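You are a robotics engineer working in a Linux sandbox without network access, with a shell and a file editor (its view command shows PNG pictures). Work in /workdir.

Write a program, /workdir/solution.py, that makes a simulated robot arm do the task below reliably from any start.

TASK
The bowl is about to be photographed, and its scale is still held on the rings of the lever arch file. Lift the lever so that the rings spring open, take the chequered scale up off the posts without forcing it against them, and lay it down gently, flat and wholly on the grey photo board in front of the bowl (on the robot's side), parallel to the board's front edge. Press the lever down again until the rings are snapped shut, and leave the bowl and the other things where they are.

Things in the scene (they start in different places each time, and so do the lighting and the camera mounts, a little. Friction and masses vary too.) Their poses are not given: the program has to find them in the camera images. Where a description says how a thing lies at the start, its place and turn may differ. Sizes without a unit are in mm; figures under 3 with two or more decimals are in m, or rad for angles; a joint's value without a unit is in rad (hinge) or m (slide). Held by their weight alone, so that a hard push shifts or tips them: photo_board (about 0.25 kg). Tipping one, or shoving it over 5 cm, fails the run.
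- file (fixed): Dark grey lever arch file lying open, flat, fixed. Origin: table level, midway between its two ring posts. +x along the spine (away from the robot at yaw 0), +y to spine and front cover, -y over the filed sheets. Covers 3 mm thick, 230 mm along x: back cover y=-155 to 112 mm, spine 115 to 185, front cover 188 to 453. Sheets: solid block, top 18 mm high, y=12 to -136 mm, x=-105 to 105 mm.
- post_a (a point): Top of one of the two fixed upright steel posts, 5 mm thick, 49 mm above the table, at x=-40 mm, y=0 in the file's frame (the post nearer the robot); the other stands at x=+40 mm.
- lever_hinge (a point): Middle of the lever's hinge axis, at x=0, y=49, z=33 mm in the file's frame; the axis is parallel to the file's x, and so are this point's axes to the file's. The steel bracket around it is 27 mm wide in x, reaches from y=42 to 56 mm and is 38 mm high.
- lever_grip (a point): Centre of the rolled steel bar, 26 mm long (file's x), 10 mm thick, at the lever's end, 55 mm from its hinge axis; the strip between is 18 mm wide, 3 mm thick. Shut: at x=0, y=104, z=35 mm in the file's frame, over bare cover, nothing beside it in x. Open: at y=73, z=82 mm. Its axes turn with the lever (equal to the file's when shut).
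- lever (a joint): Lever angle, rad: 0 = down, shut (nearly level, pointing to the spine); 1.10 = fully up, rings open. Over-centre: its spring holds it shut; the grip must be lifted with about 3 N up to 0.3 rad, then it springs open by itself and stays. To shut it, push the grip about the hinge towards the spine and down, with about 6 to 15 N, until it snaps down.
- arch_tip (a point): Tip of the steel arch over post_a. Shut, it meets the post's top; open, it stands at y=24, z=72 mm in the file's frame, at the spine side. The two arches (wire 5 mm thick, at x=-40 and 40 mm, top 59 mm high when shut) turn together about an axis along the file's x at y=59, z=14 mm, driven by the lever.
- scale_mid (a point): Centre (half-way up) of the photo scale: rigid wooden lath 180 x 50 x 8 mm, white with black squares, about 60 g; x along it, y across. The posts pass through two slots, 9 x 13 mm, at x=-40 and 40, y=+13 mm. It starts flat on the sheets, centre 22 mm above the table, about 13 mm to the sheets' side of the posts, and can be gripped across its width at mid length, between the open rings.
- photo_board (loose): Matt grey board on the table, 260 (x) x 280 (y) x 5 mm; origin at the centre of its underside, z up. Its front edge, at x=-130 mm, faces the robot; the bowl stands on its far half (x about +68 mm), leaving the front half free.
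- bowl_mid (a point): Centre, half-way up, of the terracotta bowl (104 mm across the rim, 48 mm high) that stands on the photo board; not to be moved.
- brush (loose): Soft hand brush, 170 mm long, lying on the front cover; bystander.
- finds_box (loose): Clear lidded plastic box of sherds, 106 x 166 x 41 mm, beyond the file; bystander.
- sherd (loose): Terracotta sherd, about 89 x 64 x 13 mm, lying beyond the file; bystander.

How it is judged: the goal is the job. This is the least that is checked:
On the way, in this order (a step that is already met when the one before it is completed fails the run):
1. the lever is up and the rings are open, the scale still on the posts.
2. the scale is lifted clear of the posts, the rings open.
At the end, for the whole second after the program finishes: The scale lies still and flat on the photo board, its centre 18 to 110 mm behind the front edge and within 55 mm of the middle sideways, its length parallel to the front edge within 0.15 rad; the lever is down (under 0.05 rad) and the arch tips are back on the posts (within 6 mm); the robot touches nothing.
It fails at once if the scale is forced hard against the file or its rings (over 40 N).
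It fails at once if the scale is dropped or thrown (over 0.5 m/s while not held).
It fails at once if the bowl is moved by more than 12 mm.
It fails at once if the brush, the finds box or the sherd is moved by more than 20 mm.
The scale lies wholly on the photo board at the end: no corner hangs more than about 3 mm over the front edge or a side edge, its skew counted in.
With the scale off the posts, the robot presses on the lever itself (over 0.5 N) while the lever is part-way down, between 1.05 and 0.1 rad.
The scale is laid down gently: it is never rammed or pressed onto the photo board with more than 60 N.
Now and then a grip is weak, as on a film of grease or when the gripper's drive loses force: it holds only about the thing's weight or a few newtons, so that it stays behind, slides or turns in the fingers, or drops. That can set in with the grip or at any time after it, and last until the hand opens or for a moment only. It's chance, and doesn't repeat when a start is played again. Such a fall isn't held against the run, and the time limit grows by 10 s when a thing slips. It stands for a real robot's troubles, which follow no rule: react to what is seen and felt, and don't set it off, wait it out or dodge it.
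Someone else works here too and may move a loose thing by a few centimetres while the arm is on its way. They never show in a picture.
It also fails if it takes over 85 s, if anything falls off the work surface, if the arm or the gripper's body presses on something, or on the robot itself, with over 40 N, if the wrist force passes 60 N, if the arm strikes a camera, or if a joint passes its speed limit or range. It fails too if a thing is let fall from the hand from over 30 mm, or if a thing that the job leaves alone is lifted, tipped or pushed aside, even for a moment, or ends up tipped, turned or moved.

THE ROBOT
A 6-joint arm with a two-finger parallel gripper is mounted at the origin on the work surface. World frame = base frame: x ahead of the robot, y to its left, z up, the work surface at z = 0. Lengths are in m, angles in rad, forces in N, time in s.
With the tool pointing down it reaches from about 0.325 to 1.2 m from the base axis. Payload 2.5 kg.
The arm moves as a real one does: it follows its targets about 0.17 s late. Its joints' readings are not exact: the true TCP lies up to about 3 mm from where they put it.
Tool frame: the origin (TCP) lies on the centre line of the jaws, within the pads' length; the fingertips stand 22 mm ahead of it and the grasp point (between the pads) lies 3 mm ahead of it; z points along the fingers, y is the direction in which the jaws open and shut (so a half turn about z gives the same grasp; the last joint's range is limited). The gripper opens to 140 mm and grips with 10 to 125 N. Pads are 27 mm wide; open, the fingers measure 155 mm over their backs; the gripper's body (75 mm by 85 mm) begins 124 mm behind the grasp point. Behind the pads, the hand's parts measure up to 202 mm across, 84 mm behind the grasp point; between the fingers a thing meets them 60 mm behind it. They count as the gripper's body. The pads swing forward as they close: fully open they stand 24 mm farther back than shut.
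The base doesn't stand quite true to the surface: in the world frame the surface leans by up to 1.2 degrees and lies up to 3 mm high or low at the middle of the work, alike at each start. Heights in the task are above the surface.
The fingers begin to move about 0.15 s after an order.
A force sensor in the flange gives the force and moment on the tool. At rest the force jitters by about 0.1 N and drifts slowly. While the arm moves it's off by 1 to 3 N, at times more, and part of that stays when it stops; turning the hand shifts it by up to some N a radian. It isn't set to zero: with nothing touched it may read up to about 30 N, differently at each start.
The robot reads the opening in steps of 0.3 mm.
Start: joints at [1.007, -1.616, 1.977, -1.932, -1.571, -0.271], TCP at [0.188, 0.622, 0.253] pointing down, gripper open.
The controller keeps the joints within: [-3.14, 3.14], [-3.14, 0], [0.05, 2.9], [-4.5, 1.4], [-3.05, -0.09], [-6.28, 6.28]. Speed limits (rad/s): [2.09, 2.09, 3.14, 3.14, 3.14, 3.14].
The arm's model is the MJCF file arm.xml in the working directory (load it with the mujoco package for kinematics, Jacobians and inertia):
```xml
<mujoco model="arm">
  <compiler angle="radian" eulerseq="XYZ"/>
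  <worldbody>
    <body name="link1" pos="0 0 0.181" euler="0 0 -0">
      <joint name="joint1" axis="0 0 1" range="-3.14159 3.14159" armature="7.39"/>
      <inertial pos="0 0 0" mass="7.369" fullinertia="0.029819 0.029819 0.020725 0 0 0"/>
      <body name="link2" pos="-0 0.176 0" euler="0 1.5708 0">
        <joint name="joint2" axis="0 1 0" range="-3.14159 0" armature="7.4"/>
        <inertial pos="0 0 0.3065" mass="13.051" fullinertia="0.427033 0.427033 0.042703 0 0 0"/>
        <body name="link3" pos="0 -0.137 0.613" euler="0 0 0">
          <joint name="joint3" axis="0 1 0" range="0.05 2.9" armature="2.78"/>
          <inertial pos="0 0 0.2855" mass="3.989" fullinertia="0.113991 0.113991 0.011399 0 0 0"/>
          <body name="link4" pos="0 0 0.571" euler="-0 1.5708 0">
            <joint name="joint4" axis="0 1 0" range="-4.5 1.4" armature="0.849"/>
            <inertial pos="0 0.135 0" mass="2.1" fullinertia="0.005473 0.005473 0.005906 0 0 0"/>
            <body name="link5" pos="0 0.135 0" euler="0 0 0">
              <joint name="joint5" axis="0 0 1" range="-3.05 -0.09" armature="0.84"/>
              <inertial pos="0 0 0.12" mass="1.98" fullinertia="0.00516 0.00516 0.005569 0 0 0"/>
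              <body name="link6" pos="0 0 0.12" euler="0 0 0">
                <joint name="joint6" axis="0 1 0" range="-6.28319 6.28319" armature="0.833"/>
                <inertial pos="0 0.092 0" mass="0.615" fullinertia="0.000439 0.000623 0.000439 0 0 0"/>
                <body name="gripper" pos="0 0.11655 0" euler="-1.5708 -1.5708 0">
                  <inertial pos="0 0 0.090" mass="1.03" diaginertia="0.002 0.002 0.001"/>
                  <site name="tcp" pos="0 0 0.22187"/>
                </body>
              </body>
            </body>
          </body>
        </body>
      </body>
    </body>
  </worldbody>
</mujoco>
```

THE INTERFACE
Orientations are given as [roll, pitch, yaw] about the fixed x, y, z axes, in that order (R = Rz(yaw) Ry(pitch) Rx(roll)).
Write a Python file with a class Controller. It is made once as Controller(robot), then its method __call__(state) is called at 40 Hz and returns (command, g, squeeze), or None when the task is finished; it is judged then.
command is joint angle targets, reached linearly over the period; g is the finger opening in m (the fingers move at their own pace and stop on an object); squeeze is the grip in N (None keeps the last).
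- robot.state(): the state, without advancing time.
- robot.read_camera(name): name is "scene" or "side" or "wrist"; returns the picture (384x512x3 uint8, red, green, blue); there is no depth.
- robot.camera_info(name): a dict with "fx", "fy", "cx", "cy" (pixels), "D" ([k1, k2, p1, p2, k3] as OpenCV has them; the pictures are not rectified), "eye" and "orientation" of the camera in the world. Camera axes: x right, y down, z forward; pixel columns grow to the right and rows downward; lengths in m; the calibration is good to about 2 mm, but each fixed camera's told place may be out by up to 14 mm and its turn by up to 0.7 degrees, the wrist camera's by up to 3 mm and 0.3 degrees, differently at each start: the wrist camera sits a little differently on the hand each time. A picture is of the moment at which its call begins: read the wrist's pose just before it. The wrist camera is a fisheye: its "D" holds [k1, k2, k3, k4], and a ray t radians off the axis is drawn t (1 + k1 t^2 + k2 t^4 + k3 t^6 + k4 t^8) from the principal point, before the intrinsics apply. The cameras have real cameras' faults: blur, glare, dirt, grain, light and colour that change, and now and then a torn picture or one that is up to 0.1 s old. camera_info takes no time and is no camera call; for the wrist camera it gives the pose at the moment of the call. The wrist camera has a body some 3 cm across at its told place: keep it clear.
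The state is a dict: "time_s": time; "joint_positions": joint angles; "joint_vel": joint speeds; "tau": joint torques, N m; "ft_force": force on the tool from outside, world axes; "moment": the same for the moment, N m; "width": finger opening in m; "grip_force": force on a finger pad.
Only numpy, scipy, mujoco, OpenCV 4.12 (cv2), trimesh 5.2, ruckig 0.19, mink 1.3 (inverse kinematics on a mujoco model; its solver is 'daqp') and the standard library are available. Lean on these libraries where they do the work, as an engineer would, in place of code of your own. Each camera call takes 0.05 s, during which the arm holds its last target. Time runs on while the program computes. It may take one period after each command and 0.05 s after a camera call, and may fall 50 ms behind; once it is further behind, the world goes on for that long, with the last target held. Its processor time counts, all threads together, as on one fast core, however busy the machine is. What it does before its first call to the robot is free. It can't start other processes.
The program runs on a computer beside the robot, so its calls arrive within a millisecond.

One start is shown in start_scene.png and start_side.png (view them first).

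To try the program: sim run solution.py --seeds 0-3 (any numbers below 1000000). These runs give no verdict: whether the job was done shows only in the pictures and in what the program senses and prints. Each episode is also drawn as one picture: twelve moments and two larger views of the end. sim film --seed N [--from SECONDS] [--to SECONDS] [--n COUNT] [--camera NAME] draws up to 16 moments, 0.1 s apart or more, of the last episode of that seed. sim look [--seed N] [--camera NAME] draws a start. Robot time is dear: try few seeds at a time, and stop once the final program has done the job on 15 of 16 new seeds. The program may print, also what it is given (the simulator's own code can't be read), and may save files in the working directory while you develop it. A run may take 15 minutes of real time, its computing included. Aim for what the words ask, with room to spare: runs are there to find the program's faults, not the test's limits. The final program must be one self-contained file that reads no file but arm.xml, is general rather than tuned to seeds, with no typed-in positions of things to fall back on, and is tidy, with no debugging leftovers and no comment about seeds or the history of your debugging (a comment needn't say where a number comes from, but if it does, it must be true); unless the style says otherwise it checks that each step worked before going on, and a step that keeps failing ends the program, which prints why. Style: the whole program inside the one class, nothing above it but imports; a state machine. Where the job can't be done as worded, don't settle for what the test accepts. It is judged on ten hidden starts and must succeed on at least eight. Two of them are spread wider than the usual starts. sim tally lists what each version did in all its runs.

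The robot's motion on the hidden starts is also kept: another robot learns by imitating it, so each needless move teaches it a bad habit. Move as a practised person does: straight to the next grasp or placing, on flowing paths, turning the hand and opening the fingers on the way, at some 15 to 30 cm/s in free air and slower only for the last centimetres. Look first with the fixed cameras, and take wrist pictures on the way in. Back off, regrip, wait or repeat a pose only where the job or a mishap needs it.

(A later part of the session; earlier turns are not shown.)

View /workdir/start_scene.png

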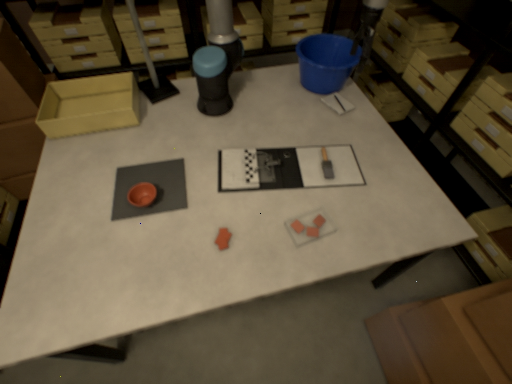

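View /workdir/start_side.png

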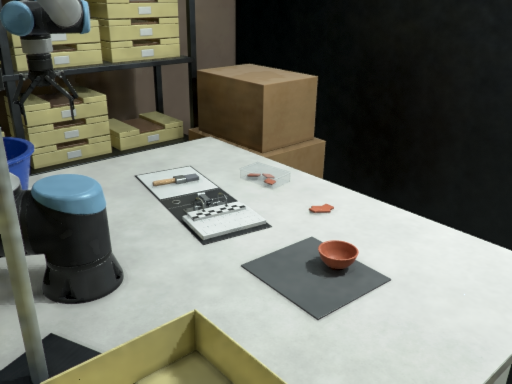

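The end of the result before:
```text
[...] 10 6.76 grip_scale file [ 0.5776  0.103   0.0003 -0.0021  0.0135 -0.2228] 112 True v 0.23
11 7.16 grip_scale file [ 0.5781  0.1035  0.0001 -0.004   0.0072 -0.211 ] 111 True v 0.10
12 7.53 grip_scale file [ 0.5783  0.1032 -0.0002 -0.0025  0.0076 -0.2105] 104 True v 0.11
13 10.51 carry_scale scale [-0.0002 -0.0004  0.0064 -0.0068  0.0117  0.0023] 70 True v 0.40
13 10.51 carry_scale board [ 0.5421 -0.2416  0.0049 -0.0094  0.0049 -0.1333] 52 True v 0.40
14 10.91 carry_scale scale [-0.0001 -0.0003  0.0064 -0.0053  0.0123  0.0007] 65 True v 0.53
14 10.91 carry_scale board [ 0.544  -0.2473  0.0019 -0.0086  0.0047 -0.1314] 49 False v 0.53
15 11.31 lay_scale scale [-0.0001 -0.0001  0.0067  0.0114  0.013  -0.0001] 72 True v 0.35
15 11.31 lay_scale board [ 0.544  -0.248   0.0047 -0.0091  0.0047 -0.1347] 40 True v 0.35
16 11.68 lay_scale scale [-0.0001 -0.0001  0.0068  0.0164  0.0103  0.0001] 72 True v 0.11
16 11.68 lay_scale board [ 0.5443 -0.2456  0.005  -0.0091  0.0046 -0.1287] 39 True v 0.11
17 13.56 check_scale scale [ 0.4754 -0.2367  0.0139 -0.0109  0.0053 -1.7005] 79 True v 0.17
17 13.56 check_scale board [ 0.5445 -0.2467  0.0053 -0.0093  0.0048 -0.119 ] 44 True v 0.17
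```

View /workdir/m.png

View /workdir/m2.png

View /workdir/pics/film_27_0.png

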